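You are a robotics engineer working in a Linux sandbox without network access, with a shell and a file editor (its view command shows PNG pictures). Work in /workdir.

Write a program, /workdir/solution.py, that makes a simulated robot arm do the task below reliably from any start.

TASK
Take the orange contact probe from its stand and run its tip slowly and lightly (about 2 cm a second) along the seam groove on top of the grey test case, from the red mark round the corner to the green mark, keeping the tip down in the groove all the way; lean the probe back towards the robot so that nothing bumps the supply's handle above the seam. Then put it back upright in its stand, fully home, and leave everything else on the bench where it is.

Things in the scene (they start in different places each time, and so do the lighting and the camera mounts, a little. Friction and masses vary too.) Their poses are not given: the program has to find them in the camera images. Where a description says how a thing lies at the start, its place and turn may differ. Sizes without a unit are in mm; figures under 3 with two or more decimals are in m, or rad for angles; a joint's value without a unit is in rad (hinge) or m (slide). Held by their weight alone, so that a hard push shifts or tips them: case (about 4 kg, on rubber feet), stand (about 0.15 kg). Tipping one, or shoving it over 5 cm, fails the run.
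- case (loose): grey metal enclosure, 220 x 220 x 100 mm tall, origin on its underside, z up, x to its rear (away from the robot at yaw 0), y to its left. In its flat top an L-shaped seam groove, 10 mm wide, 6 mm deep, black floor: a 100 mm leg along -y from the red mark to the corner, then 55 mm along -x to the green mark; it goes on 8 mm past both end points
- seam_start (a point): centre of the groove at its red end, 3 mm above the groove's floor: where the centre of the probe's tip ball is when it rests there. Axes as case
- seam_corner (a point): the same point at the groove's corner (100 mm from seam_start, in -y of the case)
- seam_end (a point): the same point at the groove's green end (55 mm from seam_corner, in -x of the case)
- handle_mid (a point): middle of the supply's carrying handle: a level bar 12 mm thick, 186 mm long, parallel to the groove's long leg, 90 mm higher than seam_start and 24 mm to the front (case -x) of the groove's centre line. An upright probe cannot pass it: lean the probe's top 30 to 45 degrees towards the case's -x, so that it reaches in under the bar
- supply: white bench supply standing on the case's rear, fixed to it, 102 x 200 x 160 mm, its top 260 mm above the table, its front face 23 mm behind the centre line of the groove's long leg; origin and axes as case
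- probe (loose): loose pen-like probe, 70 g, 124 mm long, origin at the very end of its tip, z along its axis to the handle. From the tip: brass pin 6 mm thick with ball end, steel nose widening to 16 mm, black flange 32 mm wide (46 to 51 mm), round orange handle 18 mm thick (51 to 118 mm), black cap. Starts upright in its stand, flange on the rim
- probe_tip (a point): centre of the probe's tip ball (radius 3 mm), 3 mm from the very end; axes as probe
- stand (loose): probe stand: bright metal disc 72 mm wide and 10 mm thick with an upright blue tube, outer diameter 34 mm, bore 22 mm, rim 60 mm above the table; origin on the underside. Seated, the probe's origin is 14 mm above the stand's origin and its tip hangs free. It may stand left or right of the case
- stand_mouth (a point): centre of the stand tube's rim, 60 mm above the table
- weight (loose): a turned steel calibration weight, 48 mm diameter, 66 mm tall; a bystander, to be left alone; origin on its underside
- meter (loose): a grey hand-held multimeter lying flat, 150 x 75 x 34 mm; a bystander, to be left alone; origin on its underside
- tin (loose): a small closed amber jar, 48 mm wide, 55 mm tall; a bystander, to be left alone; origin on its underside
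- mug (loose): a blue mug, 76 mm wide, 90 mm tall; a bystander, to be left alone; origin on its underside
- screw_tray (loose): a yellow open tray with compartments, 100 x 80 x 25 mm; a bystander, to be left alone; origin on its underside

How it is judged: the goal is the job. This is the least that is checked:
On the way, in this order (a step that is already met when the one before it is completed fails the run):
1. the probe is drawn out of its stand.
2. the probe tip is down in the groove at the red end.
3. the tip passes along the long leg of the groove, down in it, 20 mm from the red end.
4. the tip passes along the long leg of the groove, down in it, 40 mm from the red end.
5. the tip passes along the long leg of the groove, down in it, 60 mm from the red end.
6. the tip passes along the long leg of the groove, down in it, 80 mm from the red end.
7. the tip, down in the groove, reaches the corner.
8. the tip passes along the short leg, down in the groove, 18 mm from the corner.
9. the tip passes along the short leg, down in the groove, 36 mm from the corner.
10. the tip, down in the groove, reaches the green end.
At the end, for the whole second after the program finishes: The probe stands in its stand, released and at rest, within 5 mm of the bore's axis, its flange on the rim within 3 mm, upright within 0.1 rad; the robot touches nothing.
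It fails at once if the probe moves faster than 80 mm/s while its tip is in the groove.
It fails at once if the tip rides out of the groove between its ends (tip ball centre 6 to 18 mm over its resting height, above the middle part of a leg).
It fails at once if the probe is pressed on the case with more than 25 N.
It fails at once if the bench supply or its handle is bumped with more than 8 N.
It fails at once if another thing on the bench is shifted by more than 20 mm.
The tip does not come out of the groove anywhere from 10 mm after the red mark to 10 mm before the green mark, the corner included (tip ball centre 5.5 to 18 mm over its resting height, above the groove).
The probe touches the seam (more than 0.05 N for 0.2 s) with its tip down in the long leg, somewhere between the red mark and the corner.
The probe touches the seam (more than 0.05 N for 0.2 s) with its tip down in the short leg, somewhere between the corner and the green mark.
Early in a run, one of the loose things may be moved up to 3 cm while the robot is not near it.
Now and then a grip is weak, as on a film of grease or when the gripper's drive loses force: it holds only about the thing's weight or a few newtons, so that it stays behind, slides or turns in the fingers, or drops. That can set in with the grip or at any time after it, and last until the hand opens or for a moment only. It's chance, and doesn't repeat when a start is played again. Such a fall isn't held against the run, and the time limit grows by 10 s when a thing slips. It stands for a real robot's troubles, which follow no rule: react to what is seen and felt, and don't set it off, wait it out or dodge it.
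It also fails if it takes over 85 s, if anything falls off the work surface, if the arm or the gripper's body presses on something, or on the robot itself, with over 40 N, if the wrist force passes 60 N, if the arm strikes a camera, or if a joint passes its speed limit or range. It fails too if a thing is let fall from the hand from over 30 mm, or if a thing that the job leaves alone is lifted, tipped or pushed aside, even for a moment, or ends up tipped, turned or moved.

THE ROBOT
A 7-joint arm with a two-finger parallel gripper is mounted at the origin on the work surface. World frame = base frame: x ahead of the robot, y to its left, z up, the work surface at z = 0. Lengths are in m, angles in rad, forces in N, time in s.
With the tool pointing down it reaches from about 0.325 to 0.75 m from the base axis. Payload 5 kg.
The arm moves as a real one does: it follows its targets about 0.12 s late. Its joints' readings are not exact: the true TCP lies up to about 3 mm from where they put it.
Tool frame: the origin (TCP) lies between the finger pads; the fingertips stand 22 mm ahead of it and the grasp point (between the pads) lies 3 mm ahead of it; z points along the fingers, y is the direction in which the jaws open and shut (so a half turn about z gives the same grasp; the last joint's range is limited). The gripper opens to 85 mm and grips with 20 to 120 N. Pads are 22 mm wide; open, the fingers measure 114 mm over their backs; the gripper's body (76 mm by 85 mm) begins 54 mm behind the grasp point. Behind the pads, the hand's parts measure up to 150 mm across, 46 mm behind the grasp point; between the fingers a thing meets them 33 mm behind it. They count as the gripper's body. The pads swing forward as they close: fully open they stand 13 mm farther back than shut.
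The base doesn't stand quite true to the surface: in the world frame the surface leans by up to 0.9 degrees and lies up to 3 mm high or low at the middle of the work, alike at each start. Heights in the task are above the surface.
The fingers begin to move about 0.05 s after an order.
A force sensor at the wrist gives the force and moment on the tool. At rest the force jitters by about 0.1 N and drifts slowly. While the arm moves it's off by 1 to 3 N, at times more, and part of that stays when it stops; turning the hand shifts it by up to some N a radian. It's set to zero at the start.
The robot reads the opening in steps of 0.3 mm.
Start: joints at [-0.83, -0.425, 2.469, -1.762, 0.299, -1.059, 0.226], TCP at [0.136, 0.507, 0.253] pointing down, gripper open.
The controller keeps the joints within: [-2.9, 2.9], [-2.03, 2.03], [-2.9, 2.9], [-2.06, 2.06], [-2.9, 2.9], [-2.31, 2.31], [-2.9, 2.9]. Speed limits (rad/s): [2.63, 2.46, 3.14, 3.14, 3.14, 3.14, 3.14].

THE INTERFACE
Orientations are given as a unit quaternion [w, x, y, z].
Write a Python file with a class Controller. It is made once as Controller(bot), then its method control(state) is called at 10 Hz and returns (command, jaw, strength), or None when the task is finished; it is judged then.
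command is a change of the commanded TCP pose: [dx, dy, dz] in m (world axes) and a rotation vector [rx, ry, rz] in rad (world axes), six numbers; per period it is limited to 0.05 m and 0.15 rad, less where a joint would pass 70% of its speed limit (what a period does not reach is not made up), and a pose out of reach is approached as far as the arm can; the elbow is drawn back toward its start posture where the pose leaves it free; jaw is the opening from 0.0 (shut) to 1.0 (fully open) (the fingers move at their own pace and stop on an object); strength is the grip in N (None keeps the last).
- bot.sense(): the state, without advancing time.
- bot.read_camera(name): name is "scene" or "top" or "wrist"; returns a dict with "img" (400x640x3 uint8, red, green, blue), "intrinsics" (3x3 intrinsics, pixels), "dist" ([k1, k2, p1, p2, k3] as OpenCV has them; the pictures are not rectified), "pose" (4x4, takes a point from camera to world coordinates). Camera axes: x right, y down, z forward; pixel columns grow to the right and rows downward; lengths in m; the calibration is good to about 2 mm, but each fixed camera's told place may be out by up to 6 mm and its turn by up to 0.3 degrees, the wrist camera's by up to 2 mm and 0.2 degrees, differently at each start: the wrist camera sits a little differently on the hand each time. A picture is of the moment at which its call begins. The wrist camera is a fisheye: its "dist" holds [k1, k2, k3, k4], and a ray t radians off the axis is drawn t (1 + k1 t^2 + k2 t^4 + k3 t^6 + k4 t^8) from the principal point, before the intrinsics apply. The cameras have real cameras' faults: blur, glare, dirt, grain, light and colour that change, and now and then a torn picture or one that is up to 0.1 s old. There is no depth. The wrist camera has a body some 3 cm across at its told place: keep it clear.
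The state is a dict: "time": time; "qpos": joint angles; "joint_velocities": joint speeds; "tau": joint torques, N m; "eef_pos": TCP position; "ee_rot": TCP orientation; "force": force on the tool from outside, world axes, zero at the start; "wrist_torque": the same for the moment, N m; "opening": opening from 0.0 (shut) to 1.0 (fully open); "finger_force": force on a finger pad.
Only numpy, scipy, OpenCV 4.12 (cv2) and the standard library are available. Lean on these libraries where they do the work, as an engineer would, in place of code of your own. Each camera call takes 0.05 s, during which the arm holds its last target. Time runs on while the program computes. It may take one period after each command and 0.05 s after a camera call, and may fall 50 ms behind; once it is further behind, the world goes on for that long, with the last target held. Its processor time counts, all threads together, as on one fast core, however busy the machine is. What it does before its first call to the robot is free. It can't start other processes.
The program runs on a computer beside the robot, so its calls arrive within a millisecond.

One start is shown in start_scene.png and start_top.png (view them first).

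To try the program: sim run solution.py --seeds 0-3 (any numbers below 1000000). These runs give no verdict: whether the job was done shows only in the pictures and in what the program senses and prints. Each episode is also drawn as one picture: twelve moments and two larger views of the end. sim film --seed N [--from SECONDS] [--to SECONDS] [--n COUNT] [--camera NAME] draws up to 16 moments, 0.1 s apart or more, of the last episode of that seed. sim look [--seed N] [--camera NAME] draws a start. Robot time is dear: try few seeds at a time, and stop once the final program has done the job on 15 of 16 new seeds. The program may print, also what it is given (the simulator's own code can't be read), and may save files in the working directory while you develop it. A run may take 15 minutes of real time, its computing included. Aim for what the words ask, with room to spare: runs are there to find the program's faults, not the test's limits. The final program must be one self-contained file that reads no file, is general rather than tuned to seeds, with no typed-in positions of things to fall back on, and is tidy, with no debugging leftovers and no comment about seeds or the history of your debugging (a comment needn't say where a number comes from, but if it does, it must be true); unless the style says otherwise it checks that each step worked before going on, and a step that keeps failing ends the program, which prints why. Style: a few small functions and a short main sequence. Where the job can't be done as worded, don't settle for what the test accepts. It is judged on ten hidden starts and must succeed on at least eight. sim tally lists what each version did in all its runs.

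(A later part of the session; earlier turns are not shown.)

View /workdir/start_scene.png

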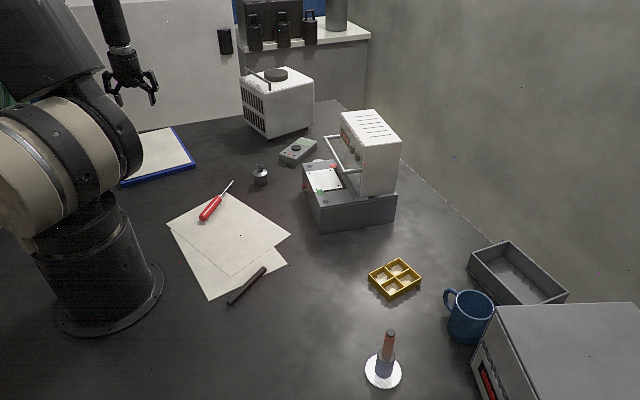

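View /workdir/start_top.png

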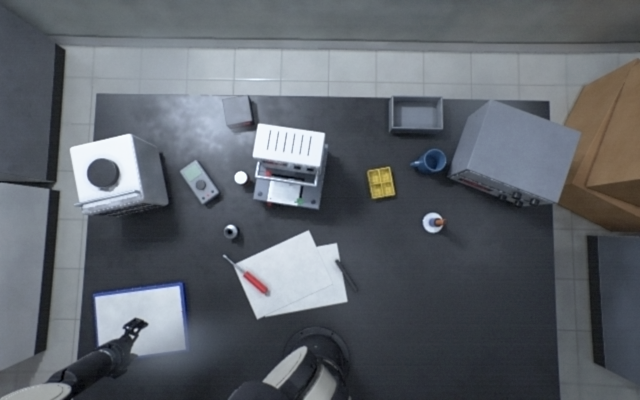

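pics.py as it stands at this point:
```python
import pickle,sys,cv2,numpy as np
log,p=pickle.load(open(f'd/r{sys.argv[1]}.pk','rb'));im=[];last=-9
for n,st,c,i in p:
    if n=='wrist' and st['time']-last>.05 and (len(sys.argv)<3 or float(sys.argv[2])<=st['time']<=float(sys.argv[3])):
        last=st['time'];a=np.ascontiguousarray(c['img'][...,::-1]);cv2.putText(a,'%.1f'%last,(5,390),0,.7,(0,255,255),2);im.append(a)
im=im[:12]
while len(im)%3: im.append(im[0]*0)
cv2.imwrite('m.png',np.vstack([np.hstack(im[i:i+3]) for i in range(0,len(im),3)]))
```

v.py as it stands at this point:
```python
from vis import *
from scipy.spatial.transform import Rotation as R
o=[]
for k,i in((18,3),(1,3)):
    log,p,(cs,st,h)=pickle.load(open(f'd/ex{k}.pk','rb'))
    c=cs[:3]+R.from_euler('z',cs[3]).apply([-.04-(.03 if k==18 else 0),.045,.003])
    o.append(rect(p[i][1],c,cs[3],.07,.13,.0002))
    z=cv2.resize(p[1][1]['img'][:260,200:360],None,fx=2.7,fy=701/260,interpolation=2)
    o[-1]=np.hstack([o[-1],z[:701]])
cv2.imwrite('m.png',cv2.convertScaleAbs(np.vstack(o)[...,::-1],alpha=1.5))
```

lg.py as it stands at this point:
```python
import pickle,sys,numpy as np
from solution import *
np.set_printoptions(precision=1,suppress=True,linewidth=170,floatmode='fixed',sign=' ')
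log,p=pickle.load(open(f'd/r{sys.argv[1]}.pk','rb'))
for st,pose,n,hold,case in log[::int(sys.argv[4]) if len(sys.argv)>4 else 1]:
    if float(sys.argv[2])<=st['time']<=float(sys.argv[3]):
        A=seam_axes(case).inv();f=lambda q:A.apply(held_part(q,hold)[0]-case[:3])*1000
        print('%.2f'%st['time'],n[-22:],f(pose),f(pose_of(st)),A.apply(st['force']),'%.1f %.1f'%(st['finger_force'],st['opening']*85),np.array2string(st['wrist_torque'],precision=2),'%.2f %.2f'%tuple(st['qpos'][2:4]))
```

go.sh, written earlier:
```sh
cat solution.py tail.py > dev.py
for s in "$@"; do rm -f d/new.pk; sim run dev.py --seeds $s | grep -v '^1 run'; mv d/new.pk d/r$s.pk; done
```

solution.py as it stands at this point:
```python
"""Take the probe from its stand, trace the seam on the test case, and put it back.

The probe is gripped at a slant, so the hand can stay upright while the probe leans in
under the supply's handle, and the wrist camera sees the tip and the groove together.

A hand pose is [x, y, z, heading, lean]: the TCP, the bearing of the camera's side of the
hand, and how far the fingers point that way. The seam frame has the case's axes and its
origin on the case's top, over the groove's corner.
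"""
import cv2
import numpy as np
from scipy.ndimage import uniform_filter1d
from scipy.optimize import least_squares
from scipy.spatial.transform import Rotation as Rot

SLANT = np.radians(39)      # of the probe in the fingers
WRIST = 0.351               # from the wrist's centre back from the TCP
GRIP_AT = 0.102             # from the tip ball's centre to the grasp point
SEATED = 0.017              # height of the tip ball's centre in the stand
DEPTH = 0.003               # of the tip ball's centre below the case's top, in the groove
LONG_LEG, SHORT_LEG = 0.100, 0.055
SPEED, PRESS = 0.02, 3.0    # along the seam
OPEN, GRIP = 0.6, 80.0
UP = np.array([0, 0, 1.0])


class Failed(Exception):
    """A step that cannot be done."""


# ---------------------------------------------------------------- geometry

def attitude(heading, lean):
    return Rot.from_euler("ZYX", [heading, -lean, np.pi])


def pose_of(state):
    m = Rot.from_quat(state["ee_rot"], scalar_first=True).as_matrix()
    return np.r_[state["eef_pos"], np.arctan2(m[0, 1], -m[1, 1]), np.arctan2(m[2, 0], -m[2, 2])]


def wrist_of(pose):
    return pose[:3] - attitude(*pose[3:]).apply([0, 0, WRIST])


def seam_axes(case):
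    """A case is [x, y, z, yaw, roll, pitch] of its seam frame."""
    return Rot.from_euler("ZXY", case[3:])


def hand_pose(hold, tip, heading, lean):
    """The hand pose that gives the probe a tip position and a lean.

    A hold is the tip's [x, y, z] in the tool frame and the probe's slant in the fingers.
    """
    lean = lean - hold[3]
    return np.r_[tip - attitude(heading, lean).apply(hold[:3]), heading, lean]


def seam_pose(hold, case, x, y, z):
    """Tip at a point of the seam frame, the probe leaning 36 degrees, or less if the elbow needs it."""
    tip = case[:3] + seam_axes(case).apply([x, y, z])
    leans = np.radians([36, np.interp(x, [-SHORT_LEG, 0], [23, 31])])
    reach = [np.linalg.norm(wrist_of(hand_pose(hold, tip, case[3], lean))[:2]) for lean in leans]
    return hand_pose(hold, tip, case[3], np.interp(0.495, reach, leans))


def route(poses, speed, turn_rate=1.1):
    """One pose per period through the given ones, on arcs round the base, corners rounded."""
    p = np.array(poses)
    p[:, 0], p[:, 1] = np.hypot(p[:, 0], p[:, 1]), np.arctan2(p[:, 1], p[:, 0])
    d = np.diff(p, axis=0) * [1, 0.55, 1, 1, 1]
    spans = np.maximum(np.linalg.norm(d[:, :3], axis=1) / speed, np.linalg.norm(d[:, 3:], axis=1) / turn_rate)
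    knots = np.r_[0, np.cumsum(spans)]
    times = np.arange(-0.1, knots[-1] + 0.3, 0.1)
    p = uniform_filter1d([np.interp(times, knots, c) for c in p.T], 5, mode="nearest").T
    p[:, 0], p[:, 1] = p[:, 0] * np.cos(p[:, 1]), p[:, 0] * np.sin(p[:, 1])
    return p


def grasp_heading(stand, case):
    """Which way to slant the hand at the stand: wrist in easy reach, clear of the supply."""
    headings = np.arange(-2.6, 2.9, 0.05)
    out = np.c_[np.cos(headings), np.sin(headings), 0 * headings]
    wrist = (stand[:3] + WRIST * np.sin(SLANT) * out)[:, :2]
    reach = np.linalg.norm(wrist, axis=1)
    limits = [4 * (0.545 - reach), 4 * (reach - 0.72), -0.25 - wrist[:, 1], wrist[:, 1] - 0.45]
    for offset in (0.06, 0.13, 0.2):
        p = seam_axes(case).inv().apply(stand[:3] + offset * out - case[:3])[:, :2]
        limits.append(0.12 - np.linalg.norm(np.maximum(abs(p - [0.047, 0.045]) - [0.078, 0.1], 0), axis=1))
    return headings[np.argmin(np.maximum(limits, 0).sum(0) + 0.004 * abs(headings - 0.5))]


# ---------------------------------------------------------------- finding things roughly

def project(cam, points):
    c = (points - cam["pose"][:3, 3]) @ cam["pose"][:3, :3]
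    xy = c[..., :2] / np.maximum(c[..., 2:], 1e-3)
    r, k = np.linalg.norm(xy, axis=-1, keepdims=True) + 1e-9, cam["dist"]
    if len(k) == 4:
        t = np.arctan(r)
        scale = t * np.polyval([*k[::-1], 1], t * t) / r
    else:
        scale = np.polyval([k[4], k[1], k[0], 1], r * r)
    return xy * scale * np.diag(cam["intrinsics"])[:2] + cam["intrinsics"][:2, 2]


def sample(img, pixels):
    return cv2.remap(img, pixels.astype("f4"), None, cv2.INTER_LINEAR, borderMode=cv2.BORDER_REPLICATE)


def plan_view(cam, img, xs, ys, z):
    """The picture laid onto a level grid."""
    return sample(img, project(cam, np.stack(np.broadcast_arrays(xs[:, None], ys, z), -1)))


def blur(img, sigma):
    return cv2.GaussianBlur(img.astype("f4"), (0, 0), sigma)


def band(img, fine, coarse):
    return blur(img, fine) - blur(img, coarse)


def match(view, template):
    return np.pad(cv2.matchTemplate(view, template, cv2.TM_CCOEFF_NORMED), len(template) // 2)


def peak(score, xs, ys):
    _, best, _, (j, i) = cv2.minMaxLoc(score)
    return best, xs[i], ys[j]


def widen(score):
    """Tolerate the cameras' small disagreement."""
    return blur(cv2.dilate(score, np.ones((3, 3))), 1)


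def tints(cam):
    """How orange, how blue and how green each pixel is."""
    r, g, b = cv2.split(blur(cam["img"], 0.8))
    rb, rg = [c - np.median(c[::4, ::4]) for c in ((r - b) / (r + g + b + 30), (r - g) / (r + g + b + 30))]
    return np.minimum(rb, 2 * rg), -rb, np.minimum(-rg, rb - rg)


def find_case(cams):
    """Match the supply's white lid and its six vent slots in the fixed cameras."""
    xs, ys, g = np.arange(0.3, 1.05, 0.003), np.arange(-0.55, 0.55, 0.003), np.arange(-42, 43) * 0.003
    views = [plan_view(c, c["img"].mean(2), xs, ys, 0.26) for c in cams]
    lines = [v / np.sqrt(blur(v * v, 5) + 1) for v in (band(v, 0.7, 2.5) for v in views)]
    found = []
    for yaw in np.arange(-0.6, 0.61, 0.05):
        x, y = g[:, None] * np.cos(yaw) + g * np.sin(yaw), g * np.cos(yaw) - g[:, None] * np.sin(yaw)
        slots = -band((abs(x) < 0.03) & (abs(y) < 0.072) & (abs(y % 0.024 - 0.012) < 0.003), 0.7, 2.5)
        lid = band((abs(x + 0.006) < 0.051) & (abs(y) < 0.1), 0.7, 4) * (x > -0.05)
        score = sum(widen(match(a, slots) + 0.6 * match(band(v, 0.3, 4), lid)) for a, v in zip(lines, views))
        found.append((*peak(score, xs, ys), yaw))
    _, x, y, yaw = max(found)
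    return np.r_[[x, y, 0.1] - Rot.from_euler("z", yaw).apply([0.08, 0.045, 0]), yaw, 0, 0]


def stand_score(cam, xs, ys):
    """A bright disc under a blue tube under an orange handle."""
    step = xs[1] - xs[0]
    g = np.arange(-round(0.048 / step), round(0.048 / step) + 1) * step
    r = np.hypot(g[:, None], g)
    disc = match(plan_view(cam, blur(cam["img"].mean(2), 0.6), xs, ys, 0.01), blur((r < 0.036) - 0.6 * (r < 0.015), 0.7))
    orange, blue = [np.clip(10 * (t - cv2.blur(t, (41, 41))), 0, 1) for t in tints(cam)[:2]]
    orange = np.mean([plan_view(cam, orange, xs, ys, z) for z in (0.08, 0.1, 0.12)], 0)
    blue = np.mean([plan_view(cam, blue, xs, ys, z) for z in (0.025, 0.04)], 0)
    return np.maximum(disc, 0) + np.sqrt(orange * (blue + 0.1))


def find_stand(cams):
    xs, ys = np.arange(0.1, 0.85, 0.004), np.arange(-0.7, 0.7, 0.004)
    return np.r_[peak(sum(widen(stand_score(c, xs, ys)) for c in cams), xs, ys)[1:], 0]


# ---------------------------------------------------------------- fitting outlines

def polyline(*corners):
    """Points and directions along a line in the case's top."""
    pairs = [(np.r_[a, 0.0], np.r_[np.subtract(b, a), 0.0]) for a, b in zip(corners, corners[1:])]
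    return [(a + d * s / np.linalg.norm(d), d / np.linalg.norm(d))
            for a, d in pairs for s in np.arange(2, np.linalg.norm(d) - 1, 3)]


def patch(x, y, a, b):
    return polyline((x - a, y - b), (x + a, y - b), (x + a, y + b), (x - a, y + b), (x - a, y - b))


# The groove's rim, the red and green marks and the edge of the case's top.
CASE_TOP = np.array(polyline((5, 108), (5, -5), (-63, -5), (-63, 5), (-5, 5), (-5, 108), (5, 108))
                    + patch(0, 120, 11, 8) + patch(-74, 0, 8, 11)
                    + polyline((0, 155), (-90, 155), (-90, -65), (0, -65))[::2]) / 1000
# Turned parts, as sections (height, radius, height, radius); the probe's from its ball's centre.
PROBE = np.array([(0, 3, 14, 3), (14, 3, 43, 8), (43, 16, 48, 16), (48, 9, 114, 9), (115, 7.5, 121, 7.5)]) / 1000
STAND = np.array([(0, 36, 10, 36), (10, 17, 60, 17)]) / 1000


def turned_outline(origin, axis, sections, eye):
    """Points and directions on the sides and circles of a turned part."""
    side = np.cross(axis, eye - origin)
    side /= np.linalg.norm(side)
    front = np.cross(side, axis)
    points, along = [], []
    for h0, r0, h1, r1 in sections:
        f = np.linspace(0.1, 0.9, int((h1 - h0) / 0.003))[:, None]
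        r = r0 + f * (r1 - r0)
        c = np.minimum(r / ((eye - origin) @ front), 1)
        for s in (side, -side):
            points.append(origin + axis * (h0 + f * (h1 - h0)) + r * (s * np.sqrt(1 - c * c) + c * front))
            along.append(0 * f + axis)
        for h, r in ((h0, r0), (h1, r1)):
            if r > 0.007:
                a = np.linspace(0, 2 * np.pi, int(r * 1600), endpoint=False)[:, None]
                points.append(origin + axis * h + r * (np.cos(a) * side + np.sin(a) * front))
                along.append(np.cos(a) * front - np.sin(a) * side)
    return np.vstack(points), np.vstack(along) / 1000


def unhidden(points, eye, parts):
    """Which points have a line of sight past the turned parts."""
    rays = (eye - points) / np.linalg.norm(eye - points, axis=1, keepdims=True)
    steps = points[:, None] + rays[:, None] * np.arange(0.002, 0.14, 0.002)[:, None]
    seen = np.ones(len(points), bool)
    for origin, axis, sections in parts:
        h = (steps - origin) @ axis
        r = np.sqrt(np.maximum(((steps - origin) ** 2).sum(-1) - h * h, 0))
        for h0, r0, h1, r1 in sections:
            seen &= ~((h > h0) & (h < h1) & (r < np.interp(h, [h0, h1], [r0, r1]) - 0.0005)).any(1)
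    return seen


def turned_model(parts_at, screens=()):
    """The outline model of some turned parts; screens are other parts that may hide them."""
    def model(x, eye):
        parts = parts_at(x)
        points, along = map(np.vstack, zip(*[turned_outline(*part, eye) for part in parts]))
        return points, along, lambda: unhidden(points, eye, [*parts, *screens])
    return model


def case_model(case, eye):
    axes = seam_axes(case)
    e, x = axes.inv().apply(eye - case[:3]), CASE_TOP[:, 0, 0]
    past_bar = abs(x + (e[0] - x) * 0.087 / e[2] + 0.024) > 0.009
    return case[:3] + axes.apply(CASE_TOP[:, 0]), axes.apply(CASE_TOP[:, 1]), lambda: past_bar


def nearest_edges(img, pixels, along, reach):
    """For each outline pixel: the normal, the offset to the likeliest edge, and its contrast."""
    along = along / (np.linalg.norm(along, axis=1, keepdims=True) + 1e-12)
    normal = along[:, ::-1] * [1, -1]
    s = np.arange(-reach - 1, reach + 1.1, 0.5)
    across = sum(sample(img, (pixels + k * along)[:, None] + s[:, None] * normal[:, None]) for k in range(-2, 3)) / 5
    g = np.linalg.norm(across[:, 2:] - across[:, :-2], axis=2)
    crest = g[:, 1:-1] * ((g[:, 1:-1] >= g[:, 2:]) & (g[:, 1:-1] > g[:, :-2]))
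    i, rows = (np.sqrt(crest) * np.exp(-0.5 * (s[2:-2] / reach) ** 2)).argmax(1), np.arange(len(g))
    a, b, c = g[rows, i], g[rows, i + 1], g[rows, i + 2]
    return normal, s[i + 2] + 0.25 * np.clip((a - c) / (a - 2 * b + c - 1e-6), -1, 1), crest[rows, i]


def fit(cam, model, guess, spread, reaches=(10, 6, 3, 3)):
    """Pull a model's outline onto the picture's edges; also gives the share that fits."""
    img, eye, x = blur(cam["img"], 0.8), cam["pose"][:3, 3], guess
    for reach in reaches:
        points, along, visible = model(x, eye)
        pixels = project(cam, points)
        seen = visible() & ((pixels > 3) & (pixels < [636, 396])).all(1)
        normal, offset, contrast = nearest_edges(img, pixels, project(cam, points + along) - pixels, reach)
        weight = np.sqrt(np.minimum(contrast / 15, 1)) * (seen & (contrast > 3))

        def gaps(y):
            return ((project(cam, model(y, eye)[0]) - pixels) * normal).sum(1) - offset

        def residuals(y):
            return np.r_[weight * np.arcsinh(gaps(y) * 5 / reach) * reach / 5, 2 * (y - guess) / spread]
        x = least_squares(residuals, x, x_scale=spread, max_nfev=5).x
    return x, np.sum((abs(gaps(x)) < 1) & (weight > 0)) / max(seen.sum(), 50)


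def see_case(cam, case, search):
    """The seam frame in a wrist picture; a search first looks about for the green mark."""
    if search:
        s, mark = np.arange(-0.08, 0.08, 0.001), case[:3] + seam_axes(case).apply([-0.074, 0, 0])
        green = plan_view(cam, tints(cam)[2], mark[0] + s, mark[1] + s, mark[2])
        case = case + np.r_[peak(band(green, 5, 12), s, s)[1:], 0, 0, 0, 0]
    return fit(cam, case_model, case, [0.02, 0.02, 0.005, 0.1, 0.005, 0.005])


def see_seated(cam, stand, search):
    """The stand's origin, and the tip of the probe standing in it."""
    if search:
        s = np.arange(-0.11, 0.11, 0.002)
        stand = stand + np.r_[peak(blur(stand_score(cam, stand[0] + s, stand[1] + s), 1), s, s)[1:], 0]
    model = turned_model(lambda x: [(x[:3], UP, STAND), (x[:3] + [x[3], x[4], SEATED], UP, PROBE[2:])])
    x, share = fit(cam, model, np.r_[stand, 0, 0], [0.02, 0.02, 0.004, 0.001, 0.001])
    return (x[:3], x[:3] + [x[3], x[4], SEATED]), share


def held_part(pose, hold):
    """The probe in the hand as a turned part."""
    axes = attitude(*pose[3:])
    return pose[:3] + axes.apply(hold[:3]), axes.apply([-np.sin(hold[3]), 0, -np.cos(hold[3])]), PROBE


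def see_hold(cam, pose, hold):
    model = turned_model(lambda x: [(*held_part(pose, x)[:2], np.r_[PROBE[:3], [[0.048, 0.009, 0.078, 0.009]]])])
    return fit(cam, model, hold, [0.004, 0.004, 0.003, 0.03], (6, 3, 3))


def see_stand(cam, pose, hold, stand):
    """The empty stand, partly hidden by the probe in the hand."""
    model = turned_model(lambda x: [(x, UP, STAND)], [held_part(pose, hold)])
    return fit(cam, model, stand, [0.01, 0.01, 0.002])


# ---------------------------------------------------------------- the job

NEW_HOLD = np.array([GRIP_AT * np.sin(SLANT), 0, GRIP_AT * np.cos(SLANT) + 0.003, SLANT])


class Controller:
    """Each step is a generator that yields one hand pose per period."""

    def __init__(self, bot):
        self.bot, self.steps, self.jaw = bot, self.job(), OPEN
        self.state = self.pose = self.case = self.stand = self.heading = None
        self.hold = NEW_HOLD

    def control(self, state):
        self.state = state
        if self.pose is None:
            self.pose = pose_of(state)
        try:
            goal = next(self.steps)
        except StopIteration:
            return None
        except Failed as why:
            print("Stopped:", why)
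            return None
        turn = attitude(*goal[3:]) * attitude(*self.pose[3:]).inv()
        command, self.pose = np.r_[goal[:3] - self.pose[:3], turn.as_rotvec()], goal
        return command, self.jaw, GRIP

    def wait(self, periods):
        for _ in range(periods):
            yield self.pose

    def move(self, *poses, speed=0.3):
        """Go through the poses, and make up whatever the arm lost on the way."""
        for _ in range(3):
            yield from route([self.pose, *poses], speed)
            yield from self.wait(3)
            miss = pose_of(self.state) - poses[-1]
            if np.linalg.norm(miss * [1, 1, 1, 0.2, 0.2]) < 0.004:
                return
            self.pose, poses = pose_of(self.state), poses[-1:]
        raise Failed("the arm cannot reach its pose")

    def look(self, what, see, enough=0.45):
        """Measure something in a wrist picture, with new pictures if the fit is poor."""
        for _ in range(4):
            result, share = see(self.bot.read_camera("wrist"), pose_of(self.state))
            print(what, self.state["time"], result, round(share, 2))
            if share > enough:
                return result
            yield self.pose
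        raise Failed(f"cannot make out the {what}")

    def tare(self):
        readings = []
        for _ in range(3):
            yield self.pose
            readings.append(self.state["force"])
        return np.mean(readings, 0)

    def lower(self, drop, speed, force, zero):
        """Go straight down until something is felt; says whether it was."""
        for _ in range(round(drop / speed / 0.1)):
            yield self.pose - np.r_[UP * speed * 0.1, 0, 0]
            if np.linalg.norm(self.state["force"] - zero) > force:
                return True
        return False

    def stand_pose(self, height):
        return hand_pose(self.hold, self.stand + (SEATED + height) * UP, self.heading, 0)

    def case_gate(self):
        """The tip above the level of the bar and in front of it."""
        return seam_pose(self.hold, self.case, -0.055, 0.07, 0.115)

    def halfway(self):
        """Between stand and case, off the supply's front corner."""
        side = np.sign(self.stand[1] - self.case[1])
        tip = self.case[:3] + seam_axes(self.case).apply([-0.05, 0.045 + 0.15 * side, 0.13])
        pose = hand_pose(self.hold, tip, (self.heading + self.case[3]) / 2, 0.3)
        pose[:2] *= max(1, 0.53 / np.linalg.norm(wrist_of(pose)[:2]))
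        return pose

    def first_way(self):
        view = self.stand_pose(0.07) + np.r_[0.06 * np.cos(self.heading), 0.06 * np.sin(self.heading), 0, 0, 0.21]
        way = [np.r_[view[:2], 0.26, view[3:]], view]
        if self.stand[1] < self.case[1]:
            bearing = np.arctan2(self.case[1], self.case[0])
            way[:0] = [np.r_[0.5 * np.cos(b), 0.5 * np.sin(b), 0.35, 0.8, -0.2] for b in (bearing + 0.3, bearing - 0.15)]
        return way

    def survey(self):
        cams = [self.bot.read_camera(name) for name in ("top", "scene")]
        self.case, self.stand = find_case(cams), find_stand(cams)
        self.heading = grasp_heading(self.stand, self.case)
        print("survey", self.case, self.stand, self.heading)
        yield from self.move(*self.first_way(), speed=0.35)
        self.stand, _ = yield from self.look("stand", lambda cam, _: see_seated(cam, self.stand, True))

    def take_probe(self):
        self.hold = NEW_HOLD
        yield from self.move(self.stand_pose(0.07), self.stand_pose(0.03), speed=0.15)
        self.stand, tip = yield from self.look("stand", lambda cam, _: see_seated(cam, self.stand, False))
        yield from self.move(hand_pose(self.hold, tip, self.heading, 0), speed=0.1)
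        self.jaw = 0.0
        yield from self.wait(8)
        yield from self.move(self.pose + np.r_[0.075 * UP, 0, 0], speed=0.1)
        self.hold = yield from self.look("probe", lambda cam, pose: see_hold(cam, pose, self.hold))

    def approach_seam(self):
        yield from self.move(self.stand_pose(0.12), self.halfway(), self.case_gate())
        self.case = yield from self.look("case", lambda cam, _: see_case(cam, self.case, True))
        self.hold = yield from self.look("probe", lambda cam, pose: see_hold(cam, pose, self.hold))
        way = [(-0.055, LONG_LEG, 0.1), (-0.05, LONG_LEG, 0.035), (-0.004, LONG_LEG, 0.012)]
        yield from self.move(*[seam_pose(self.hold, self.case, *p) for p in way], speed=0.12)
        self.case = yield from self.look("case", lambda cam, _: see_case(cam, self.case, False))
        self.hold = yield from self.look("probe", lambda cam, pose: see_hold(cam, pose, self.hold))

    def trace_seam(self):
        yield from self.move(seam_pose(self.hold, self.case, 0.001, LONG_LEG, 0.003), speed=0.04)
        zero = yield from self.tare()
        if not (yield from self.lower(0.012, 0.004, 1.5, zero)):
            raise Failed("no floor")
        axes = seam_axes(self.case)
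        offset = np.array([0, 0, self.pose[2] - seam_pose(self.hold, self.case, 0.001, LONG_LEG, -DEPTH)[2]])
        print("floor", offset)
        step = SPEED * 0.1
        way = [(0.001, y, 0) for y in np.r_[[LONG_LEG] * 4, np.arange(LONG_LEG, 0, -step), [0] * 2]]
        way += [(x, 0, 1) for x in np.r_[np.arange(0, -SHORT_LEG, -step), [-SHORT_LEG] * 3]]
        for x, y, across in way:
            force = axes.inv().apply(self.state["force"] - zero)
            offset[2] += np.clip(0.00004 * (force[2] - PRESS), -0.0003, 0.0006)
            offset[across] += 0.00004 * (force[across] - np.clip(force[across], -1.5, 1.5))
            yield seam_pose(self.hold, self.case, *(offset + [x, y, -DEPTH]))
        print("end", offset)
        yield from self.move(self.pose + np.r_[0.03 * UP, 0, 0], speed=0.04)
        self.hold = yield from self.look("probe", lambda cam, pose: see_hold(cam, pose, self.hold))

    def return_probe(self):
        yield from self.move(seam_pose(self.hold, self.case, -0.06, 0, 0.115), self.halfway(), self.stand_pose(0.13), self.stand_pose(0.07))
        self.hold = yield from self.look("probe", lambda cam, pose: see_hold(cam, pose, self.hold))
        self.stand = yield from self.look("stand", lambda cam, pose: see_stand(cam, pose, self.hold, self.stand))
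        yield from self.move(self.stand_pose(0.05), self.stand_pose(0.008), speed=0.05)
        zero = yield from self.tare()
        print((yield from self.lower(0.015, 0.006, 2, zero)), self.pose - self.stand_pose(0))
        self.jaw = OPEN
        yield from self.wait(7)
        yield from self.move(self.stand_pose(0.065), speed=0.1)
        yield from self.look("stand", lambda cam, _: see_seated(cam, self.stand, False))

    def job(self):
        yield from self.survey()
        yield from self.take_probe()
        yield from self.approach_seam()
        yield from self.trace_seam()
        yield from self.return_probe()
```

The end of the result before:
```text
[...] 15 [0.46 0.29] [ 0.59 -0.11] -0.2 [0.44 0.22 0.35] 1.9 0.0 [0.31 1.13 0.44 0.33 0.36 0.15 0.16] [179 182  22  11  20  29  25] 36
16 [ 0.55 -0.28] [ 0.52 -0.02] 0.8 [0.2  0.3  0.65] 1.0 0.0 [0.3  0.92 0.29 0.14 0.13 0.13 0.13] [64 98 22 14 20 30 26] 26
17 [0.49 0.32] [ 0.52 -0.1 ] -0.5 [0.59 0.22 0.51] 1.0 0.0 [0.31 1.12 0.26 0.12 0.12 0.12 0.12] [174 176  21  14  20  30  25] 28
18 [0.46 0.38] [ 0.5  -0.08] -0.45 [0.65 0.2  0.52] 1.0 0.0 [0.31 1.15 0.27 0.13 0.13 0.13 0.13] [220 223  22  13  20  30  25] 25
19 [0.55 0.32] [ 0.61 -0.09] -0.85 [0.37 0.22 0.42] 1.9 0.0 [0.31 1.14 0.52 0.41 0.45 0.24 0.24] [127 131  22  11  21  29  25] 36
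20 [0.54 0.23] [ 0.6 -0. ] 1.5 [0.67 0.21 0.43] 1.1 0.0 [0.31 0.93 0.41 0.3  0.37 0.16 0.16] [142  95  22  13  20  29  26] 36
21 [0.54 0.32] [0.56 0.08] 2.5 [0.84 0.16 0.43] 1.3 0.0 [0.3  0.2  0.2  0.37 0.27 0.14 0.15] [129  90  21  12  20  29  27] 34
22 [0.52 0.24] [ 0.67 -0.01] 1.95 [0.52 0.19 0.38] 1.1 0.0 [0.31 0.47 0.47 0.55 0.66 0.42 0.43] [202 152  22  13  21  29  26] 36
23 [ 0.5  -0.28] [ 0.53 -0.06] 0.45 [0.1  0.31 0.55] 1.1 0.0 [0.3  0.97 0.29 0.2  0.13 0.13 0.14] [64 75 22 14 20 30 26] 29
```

```bash
cd /workdir; sed -i 's/(-0.055, LONG_LEG, 0.1), (-0.05, LONG_LEG, 0.035), (-0.004, LONG_LEG, 0.012)/(-0.06, LONG_LEG, 0.115), (-0.05, LONG_LEG, 0.035), (-0.008, LONG_LEG, 0.012)/' solution.py; bash go.sh 4; python3 pics.py 4
```

View /workdir/m.png

```text
seed 4: ran (15.8 s, 0.3 s of it while the program computed)
  peaks (forces smoothed over 0.04 s; joint_speed as a share of its limit): {'wrist_N': 8.45, 'joint_speed': 0.43}
  printed:
    survey [ 0.6267 -0.1192  0.1    -0.2     0.      0.    ] [ 0.512 -0.384  0.   ] 0.749999999999988
    stand 4.5333 (array([ 0.5186, -0.3919, -0.0026]), array([ 0.519 , -0.3929,  0.0144])) 0.67
    stand 5.9833 (array([ 0.518 , -0.3913, -0.0016]), array([ 0.5187, -0.3925,  0.0154])) 0.57
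    probe 9.4 [ 0.0646 -0.0007  0.0838  0.6875] 0.65
    case 11.65 [ 0.649  -0.1278  0.1013 -0.1923  0.0012  0.0001] 0.98
    probe 11.65 [ 0.0639 -0.0002  0.0828  0.6758] 0.68
    case 13.85 [ 0.649  -0.1294  0.0997 -0.1936  0.0039  0.0021] 0.68
    probe 13.85 [ 0.0643 -0.0007  0.0839  0.6815] 0.38
    probe 14.05 [ 0.0641 -0.0007  0.0842  0.6814] 0.36
    probe 14.2 [ 0.064  -0.0007  0.0843  0.6793] 0.42
    probe 14.35 [ 0.064  -0.0007  0.0846  0.6771] 0.41
    Stopped: cannot make out the probe
seed 4 drawn, picture: /workdir/pics/film_31_4.png
```

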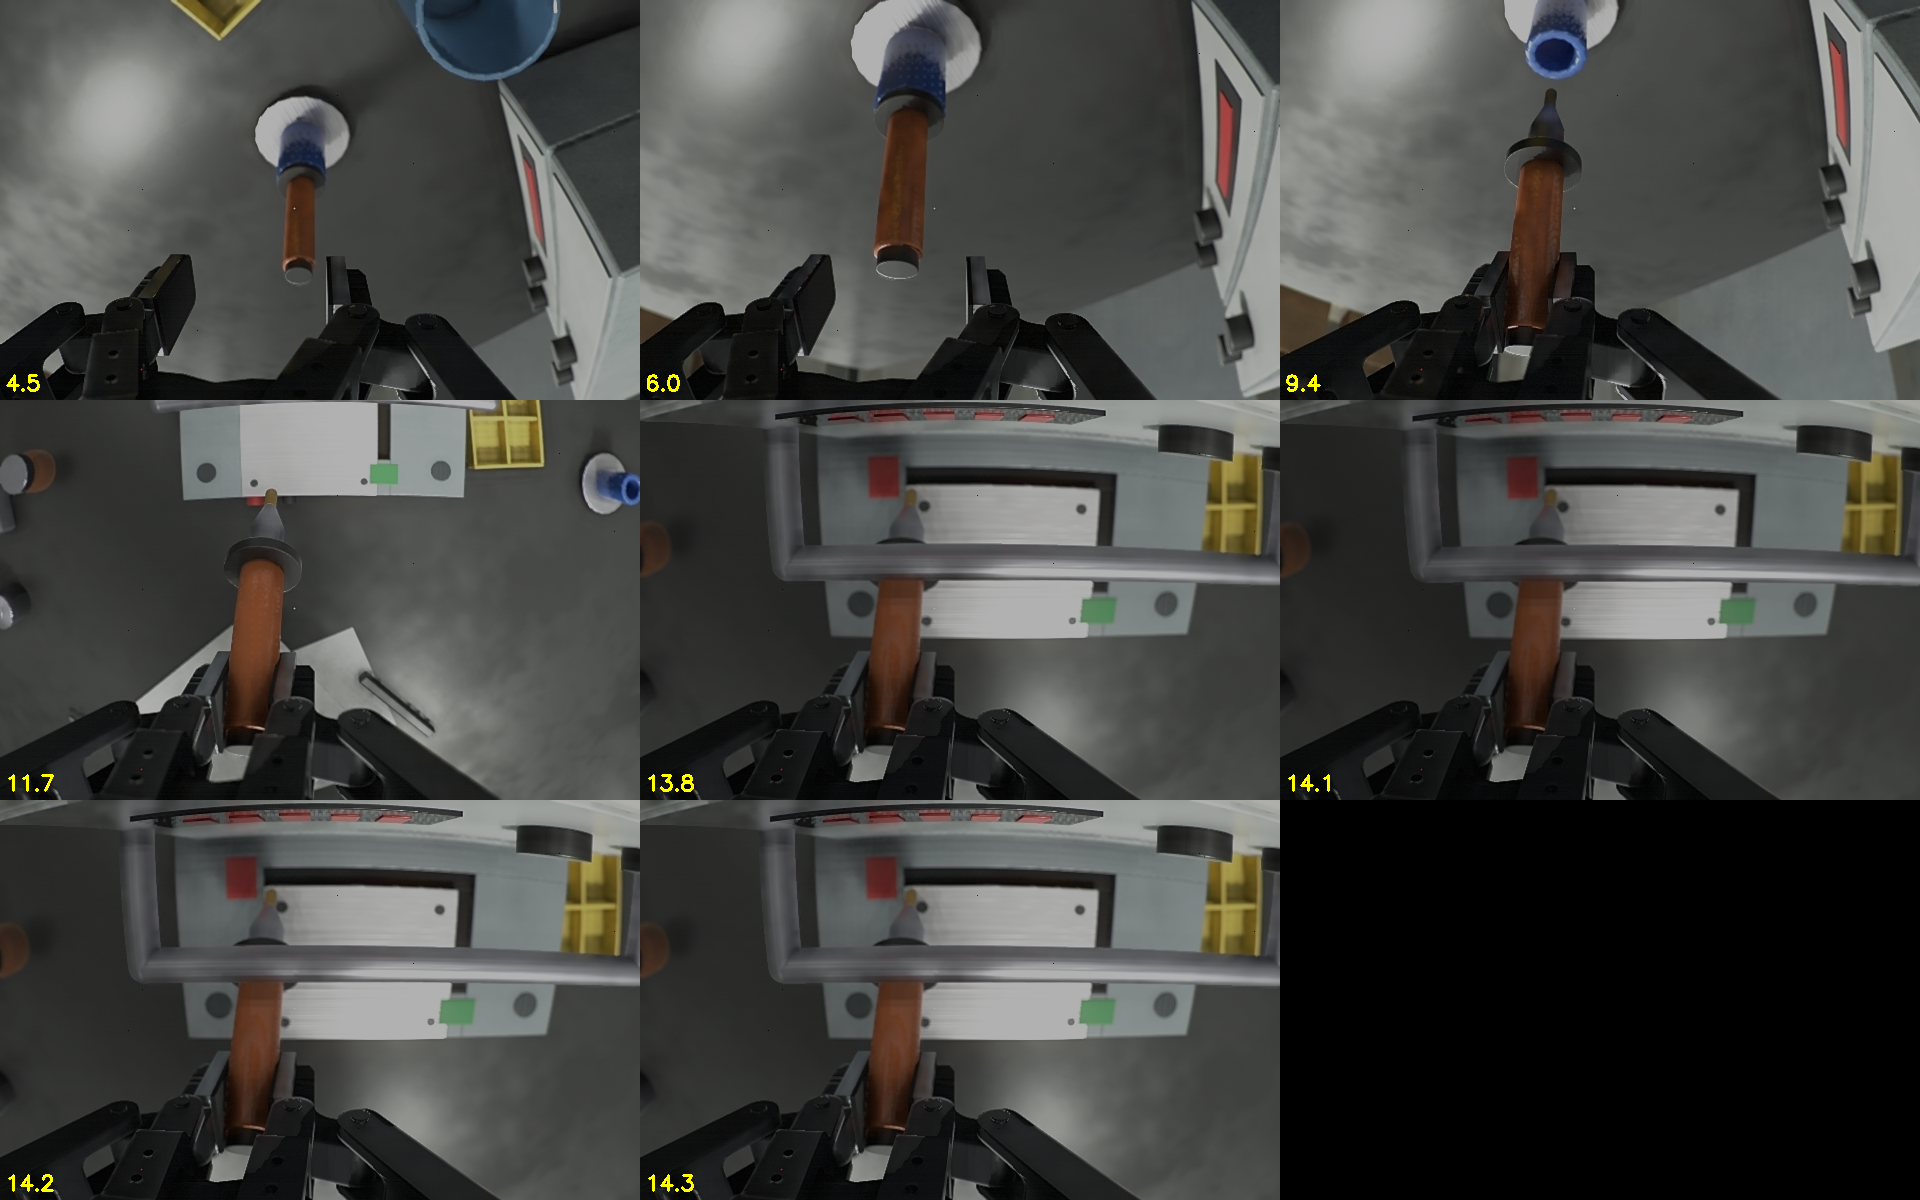

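```bash
cd /workdir; cat > v.py <<'E'
import pickle
from solution import *
log,p=pickle.load(open('d/r4.pk','rb'));o=[]
for k in(4,6,8):
    n,st,c,i=p[k];pose=pose_of(st);h,q=see_hold(c,pose,i['hold']);org,ax,_=held_part(pose,h)
    side=np.cross(ax,c['pose'][:3,3]-org);side/=np.linalg.norm(side)
    a=np.arange(-.01,.13,.000125);b=np.arange(-.025,.025,.000125)
    o.append(cv2.remap(c['img'],project(c,org+a[:,None,None]*ax+b[None,:,None]*side).astype('f4'),None,2))
    P,T,v=turned_model(lambda x:[held_part(pose,x)])(h,c['pose'][:3,3])
    im=cv2.resize(c['img'],None,fx=4,fy=4,interpolation=2)
    for u in project(c,P[v()]): cv2.circle(im,tuple(np.int32(u*4+2)),1,(0,255,0),-1)
    if k<8:o.append(im[320:1440,860:1260])
cv2.imwrite('m.png',cv2.convertScaleAbs(np.hstack([x[:1120] for x in o])[...,::-1],alpha=1.6))
E
python3 v.py; python3 lg.py 4 6 10
```

View /workdir/m.png

```text
6.20 take_probe/move [ -51.7 -288.8  -61.6] [ -51.5 -288.3  -55.3] [ 0.3  0.8  0.5] 0.0 50.9 [ 0.30 -0.31  0.00] 2.51 -1.11
6.30 take_probe/move [ -51.6 -288.9  -67.4] [ -51.3 -288.2  -56.9] [ 0.0  0.4  0.7] 0.0 50.9 [ 0.28 -0.30 -0.01] 2.51 -1.11
6.40 take_probe/move [ -51.6 -289.0  -73.2] [ -51.2 -288.3  -60.6] [ 0.4  0.3  0.8] 0.0 50.9 [ 0.29 -0.31  0.01] 2.51 -1.11
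6.50 take_probe/move [ -51.6 -289.1  -79.0] [ -51.4 -288.5  -66.2] [-0.0  0.9  0.1] 0.0 50.9 [ 0.28 -0.32  0.00] 2.51 -1.11
6.60 take_probe/move [ -51.5 -289.2  -82.8] [ -51.8 -288.8  -72.5] [ 0.1  0.8  0.3] 0.0 50.9 [ 0.29 -0.31 -0.00] 2.52 -1.11
6.70 take_probe/move [ -51.5 -289.2  -84.6] [ -52.1 -289.2  -78.4] [ 0.4  0.3 -0.1] 0.0 50.9 [ 0.30 -0.33  0.01] 2.52 -1.11
6.80 take_probe/move/wait [ -51.5 -289.2  -84.6] [ -52.3 -289.4  -82.6] [-0.1  0.9 -0.0] 0.0 50.9 [ 0.30 -0.32 -0.02] 2.52 -1.11
6.90 take_probe/move/wait [ -51.5 -289.2  -84.6] [ -52.1 -289.3  -84.5] [ 0.5  0.7  0.0] 0.0 50.9 [ 0.30 -0.32  0.00] 2.52 -1.11
7.00 take_probe/move/wait [ -51.5 -289.2  -84.6] [ -51.8 -289.2  -84.5] [ 0.3  0.3  0.1] 0.0 50.9 [ 0.29 -0.32 -0.01] 2.52 -1.11
7.10 take_probe/wait [ -51.5 -289.2  -84.6] [ -51.5 -289.0  -84.3] [ 0.1  0.2  0.5] 0.0 50.9 [ 0.30 -0.31 -0.02] 2.52 -1.11
7.20 take_probe/wait [ -51.5 -289.2  -84.6] [ -51.4 -288.9  -84.0] [ 0.3  0.3  0.3] 0.0 45.0 [ 0.28 -0.33 -0.01] 2.52 -1.11
7.30 take_probe/wait [ -51.5 -289.2  -84.6] [ -51.4 -288.9  -84.0] [ 0.4  0.4  0.3] 0.0 30.2 [ 0.30 -0.31  0.00] 2.52 -1.11
7.40 take_probe/wait [ -51.5 -289.2  -84.6] [ -51.4 -288.9  -84.0] [ 1.4  0.6  9.4] 72.8 16.0 [-0.23  0.26  0.07] 2.52 -1.11
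7.50 take_probe/wait [ -51.5 -289.2  -84.6] [ -51.3 -288.9  -84.0] [ 1.2  1.1  8.5] 77.8 16.0 [-0.17  0.22  0.06] 2.52 -1.11
7.60 take_probe/wait [ -51.5 -289.2  -84.6] [ -51.3 -288.9  -84.0] [ 1.4  1.0  8.5] 77.8 16.0 [-0.20  0.23  0.06] 2.52 -1.11
7.70 take_probe/wait [ -51.5 -289.2  -84.6] [ -51.3 -288.9  -84.0] [ 1.3  1.0  8.6] 77.8 16.0 [-0.19  0.23  0.05] 2.52 -1.11
7.80 take_probe/wait [ -51.5 -289.2  -84.6] [ -51.3 -288.9  -84.0] [ 1.2  1.2  8.7] 77.8 16.0 [-0.20  0.22  0.06] 2.52 -1.11
7.90 take_probe/move [ -51.5 -289.2  -82.6] [ -51.3 -288.9  -84.0] [ 1.4  1.2  8.5] 77.8 16.0 [-0.19  0.21  0.04] 2.52 -1.11
8.00 take_probe/move [ -51.5 -289.2  -78.6] [ -51.3 -288.9  -84.0] [ 0.9  0.9  7.2] 77.8 16.0 [-0.11  0.14  0.03] 2.52 -1.11
8.10 take_probe/move [ -51.5 -289.2  -72.6] [ -51.4 -288.7  -83.4] [ 0.3  0.3 -1.0] 77.9 16.0 [ 0.37 -0.39  0.01] 2.52 -1.11
8.20 take_probe/move [ -51.5 -289.2  -64.6] [ -52.5 -288.8  -80.3] [ 0.3  0.5 -1.3] 77.9 16.0 [ 0.38 -0.39 -0.01] 2.52 -1.11
8.30 take_probe/move [ -51.5 -289.2  -54.6] [ -52.8 -289.7  -74.0] [ 0.1  0.9 -0.6] 77.9 16.0 [ 0.36 -0.38 -0.02] 2.52 -1.11
8.40 take_probe/move [ -51.5 -289.2  -44.6] [ -52.3 -289.7  -65.5] [-0.5  0.6 -1.2] 77.9 16.0 [ 0.35 -0.38 -0.01] 2.51 -1.11
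8.50 take_probe/move [ -51.5 -289.2  -34.6] [ -51.7 -289.2  -55.5] [-0.8  0.4 -0.9] 77.9 16.0 [ 0.36 -0.37 -0.00] 2.51 -1.11
8.60 take_probe/move [ -51.5 -289.2  -25.6] [ -51.2 -288.7  -45.1] [-0.1  0.1 -1.3] 77.9 16.0 [ 0.35 -0.38  0.00] 2.50 -1.10
8.70 take_probe/move [ -51.5 -289.2  -18.6] [ -51.0 -288.6  -35.2] [ 0.2  0.7 -0.8] 77.9 16.0 [ 0.34 -0.37 -0.00] 2.49 -1.10
8.80 take_probe/move [ -51.5 -289.2  -13.6] [ -51.1 -288.7  -26.3] [ 0.6  0.8 -0.4] 77.9 16.0 [ 0.35 -0.37 -0.02] 2.49 -1.09
8.90 take_probe/move [ -51.5 -289.2  -10.6] [ -51.2 -288.8  -19.2] [ 0.3  1.1 -0.4] 77.9 16.0 [ 0.35 -0.37 -0.01] 2.49 -1.09
9.00 take_probe/move [ -51.5 -289.2   -9.6] [ -51.3 -288.9  -14.1] [ 0.4  0.5 -0.8] 77.9 16.0 [ 0.34 -0.37  0.00] 2.48 -1.08
9.10 take_probe/move/wait [ -51.5 -289.2   -9.6] [ -51.4 -289.0  -11.1] [ 0.3  0.6 -0.1] 77.9 16.0 [ 0.35 -0.37 -0.00] 2.48 -1.08
9.20 take_probe/move/wait [ -51.5 -289.2   -9.6] [ -51.5 -289.0   -9.8] [-0.0  0.7 -0.2] 77.9 16.0 [ 0.35 -0.38 -0.00] 2.48 -1.08
9.30 take_probe/move/wait [ -51.5 -289.2   -9.6] [ -51.7 -289.0   -9.7] [ 0.1  0.5 -0.6] 77.9 16.0 [ 0.37 -0.38 -0.02] 2.48 -1.08
9.40 approach_seam/move [ -52.5 -289.2   -5.0] [ -52.7 -289.1  -11.1] [ 0.1  0.5 -0.7] 77.9 16.0 [ 0.37 -0.38 -0.00] 2.48 -1.08
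9.55 approach_seam/move [ -52.2 -285.9    5.7] [ -52.9 -289.2  -10.5] [ 0.4  0.6 -0.8] 77.9 16.0 [ 0.37 -0.40 -0.01] 2.48 -1.08
9.65 approach_seam/move [ -51.4 -275.8   19.3] [ -53.4 -288.9   -6.0] [ 0.2  0.1 -1.1] 77.9 16.0 [ 0.37 -0.40 -0.00] 2.48 -1.07
9.75 approach_seam/move [ -50.2 -259.2   36.0] [ -53.1 -286.0    4.1] [ 0.2 -0.1 -0.4] 77.9 16.0 [ 0.31 -0.38  0.02] 2.47 -1.06
9.85 approach_seam/move [ -48.9 -236.3   55.8] [ -51.8 -276.2   17.9] [-0.0 -1.1 -0.8] 78.0 16.0 [ 0.30 -0.39  0.02] 2.47 -1.03
9.95 approach_seam/move [ -47.7 -207.8   72.8] [ -50.2 -259.9   34.3] [ 0.1 -1.2 -0.9] 78.0 16.0 [ 0.29 -0.39 -0.00] 2.46 -0.99
```

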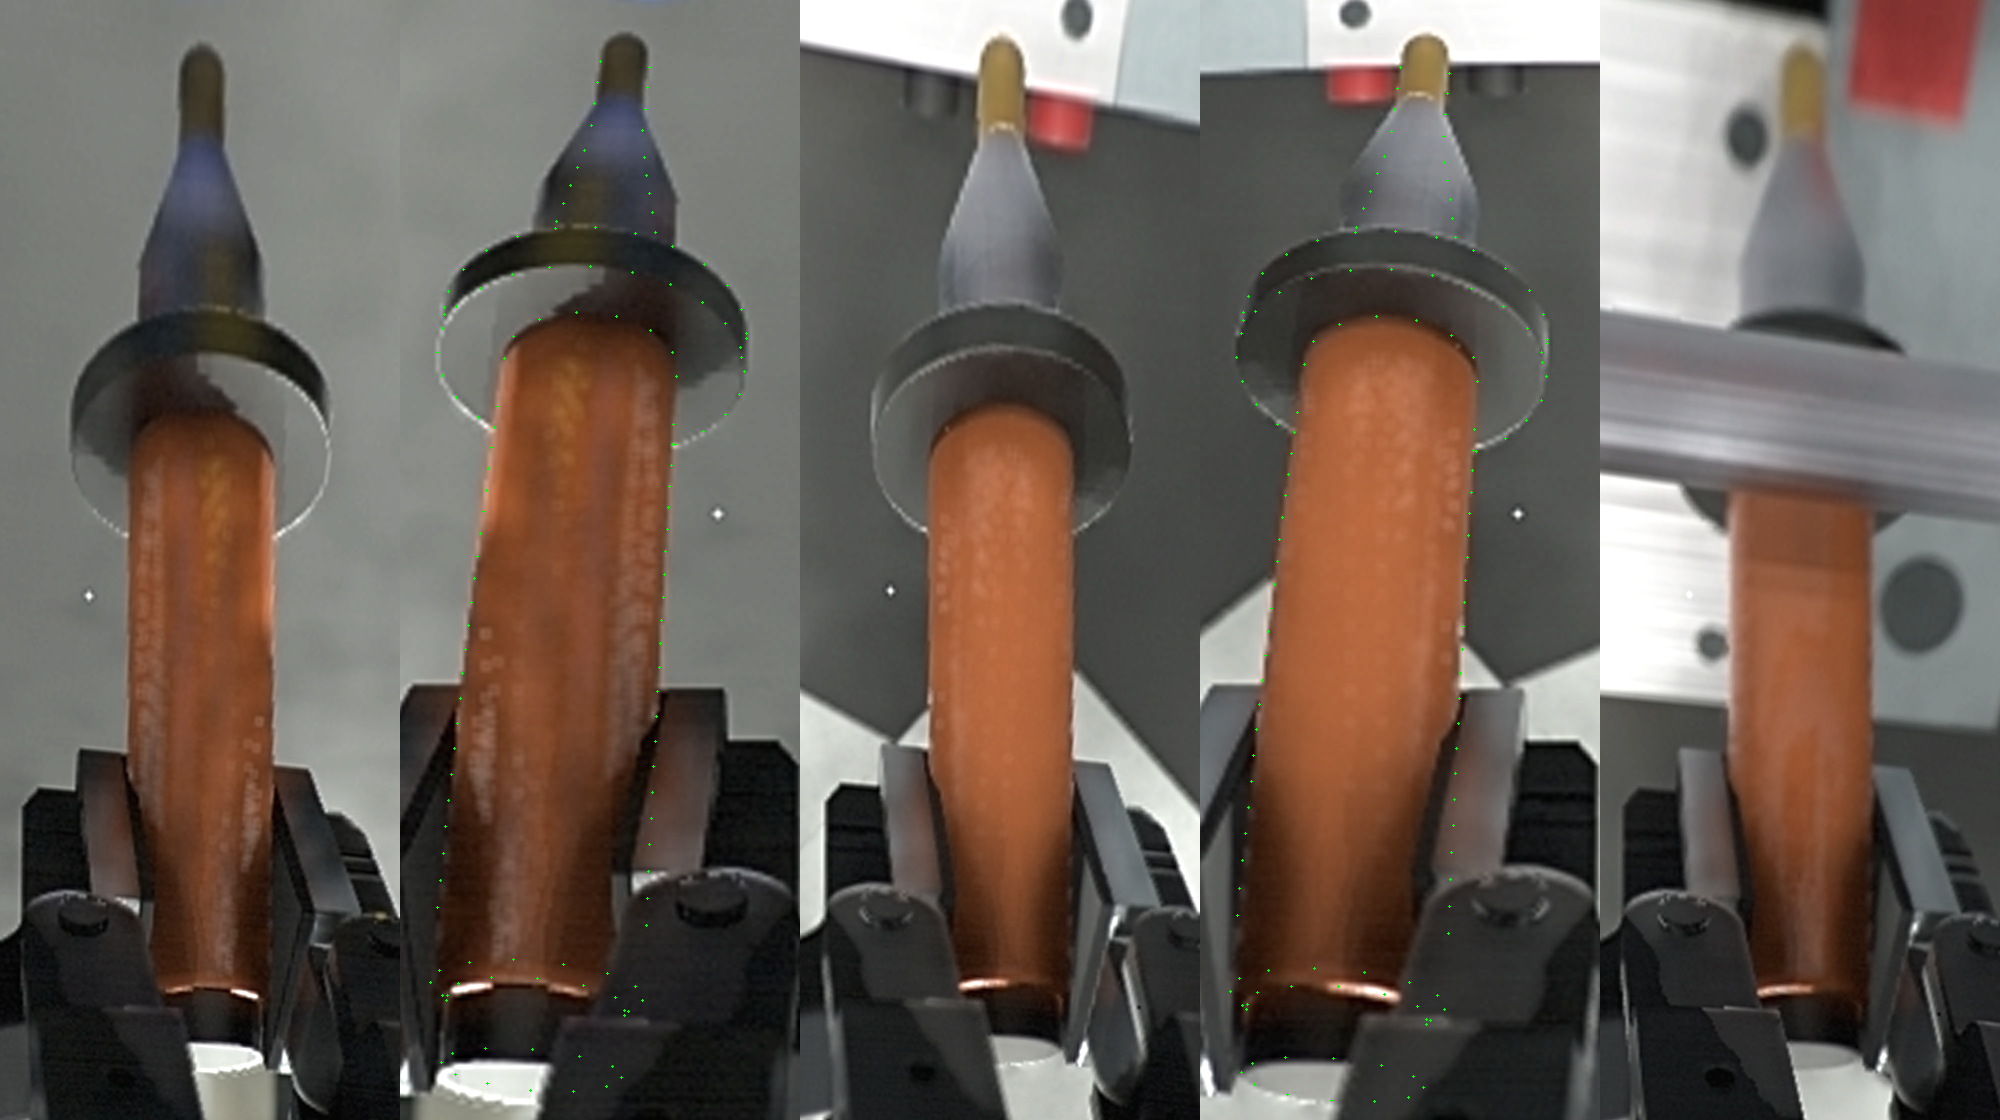

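```bash
cd /workdir; cat > ed.py <<'E'
s=open('solution.py').read()
def rep(a,b):
    global s
    assert s.count(a)==1,(s.count(a),a)
    s=s.replace(a,b)
def between(a,b,new):
    global s
    i=s.index(a);j=s.index(b,i) if b else len(s);s=s[:i]+new+s[j:]
def save(): open('solution.py','w').write(s)
E
python3 - <<'E'
exec(open('ed.py').read())
rep('''PROBE = np.array([(0, 3, 14, 3), (14, 3, 43, 8), (43, 16, 48, 16), (48, 9, 114, 9), (115, 7.5, 121, 7.5)]) / 1000
''','''PROBE = np.array([(0, 3, 9, 3), (9, 3, 23, 8), (23, 8, 43, 8), (43, 16, 48, 16),
                  (48, 9, 114, 9), (115, 7.5, 121, 7.5)]) / 1000
''')
rep('''        for h, r in ((h0, r0), (h1, r1)):
            if r > 0.007:
                a = np.linspace(0, 2 * np.pi, int(r * 1600), endpoint=False)[:, None]
                points.append(origin + axis * h + r * (np.cos(a) * side + np.sin(a) * front))
                along.append(np.cos(a) * front - np.sin(a) * side)
''','''        arcs = [(h, r0, front, 2 * np.pi, int(r0 * 1600)) for h in (h0, h1) if h0 > 0.04 or r0 > 0.01]
        if r1 < 0.004:      # the ball
            arcs = [(0, r0, np.cross(eye - origin, side) / -np.linalg.norm(eye - origin), np.pi, 12)]
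        for h, r, across, angle, count in arcs:
            a = np.linspace(0, angle, count, endpoint=False)[:, None]
            points.append(origin + axis * h + r * (np.cos(a) * side + np.sin(a) * across))
            along.append(np.cos(a) * across - np.sin(a) * side)
''')
rep("along.append(0 * f + axis)","along.append(0 * f + axis + s * (r1 - r0) / (h1 - h0))")
rep("np.arange(0.002, 0.14, 0.002)","np.arange(0.002, 0.2, 0.002)")
between("def case_model","def nearest_edges",'''def bar_part(case):
    """The supply's handle as a turned part, drawn a little thick."""
    axes = seam_axes(case)
    return case[:3] + axes.apply([-0.024, -0.05, 0.087]), axes.apply([0, 1, 0]), [(0, 0.008, 0.19, 0.008)]


def held_part(pose, hold):
    """The probe in the hand as a turned part."""
    axes = attitude(*pose[3:])
    return pose[:3] + axes.apply(hold[:3]), axes.apply([-np.sin(hold[3]), 0, -np.cos(hold[3])]), PROBE


''')
between("def see_case","def see_seated",'''def see_case(cam, case, probe, search):
    """The seam frame in a wrist picture; a search first looks about for the green mark."""
    if search:
        s, mark = np.arange(-0.08, 0.08, 0.001), case[:3] + seam_axes(case).apply([-0.074, 0, 0])
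        green = plan_view(cam, tints(cam)[2], mark[0] + s, mark[1] + s, mark[2])
        case = case + np.r_[peak(band(green, 5, 12), s, s)[1:], 0, 0, 0, 0]

    def model(x, eye):
        points, along = x[:3] + seam_axes(x).apply(CASE_TOP[:, 0]), seam_axes(x).apply(CASE_TOP[:, 1])
        return points, along, lambda: unhidden(points, eye, [bar_part(x), probe])
    return fit(cam, model, case, [0.02, 0.02, 0.005, 0.1, 0.005, 0.005])


''')
between('''def held_part(pose, hold):
    """The probe in the hand as a turned part."""
    axes = attitude(*pose[3:])
    return pose[:3] + axes.apply(hold[:3]), axes.apply([-np.sin(hold[3]), 0, -np.cos(hold[3])]), PROBE


def see_hold''',"def see_stand",'''def see_hold(cam, pose, hold, case):
    free_end = np.r_[PROBE[:4], [[0.048, 0.009, 0.078, 0.009]]]
    model = turned_model(lambda x: [(*held_part(pose, x)[:2], free_end)], [bar_part(case), held_part(pose, hold)][:1])
    return fit(cam, model, hold, [0.004, 0.004, 0.003, 0.03], (6, 3, 3))


''')
s=s.replace("[bar_part(case), held_part(pose, hold)][:1]","[bar_part(case)]").replace("PROBE[2:]","PROBE[3:]").replace("see_hold(cam, pose, self.hold)","see_hold(cam, pose, self.hold, self.case)").replace("lambda cam, _: see_case(cam, self.case, ","lambda cam, pose: see_case(cam, self.case, held_part(pose, self.hold), ")
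save()
E
python3 - <<'E'
import pickle
from solution import *
log,p=pickle.load(open('d/r4.pk','rb'))
for k in(4,6,8,9):
    n,st,c,i=p[k];pose=pose_of(st);print(see_hold(c,pose,i['hold'],i['case']))
o,ax=np.zeros(3),np.array([0,0,1.]);print(turned_outline(o,ax,PROBE[:1],np.array([.1,0,.1]))[0][-12:].round(4))
E
```

```text
(array([ 0.06426495, -0.00078416,  0.0839622 ,  0.6815445 ]), np.float64(0.8055555555555556))
(array([ 6.42548962e-02, -1.54399667e-04,  8.23931194e-02,  6.83106558e-01]), np.float64(0.7685185185185185))
(array([ 0.06397467, -0.00106032,  0.08503667,  0.68299161]), np.float64(0.7580645161290323))
(array([ 0.06381744, -0.00097025,  0.08493129,  0.68019248]), np.float64(0.71875))
[[ 0.      0.003   0.    ]
 [ 0.0005  0.0029 -0.0005]
 [ 0.0011  0.0026 -0.0011]
 [ 0.0015  0.0021 -0.0015]
 [ 0.0018  0.0015 -0.0018]
 [ 0.002   0.0008 -0.002 ]
 [ 0.0021  0.     -0.0021]
 [ 0.002  -0.0008 -0.002 ]
 [ 0.0018 -0.0015 -0.0018]
 [ 0.0015 -0.0021 -0.0015]
 [ 0.0011 -0.0026 -0.0011]
 [ 0.0005 -0.0029 -0.0005]]
```

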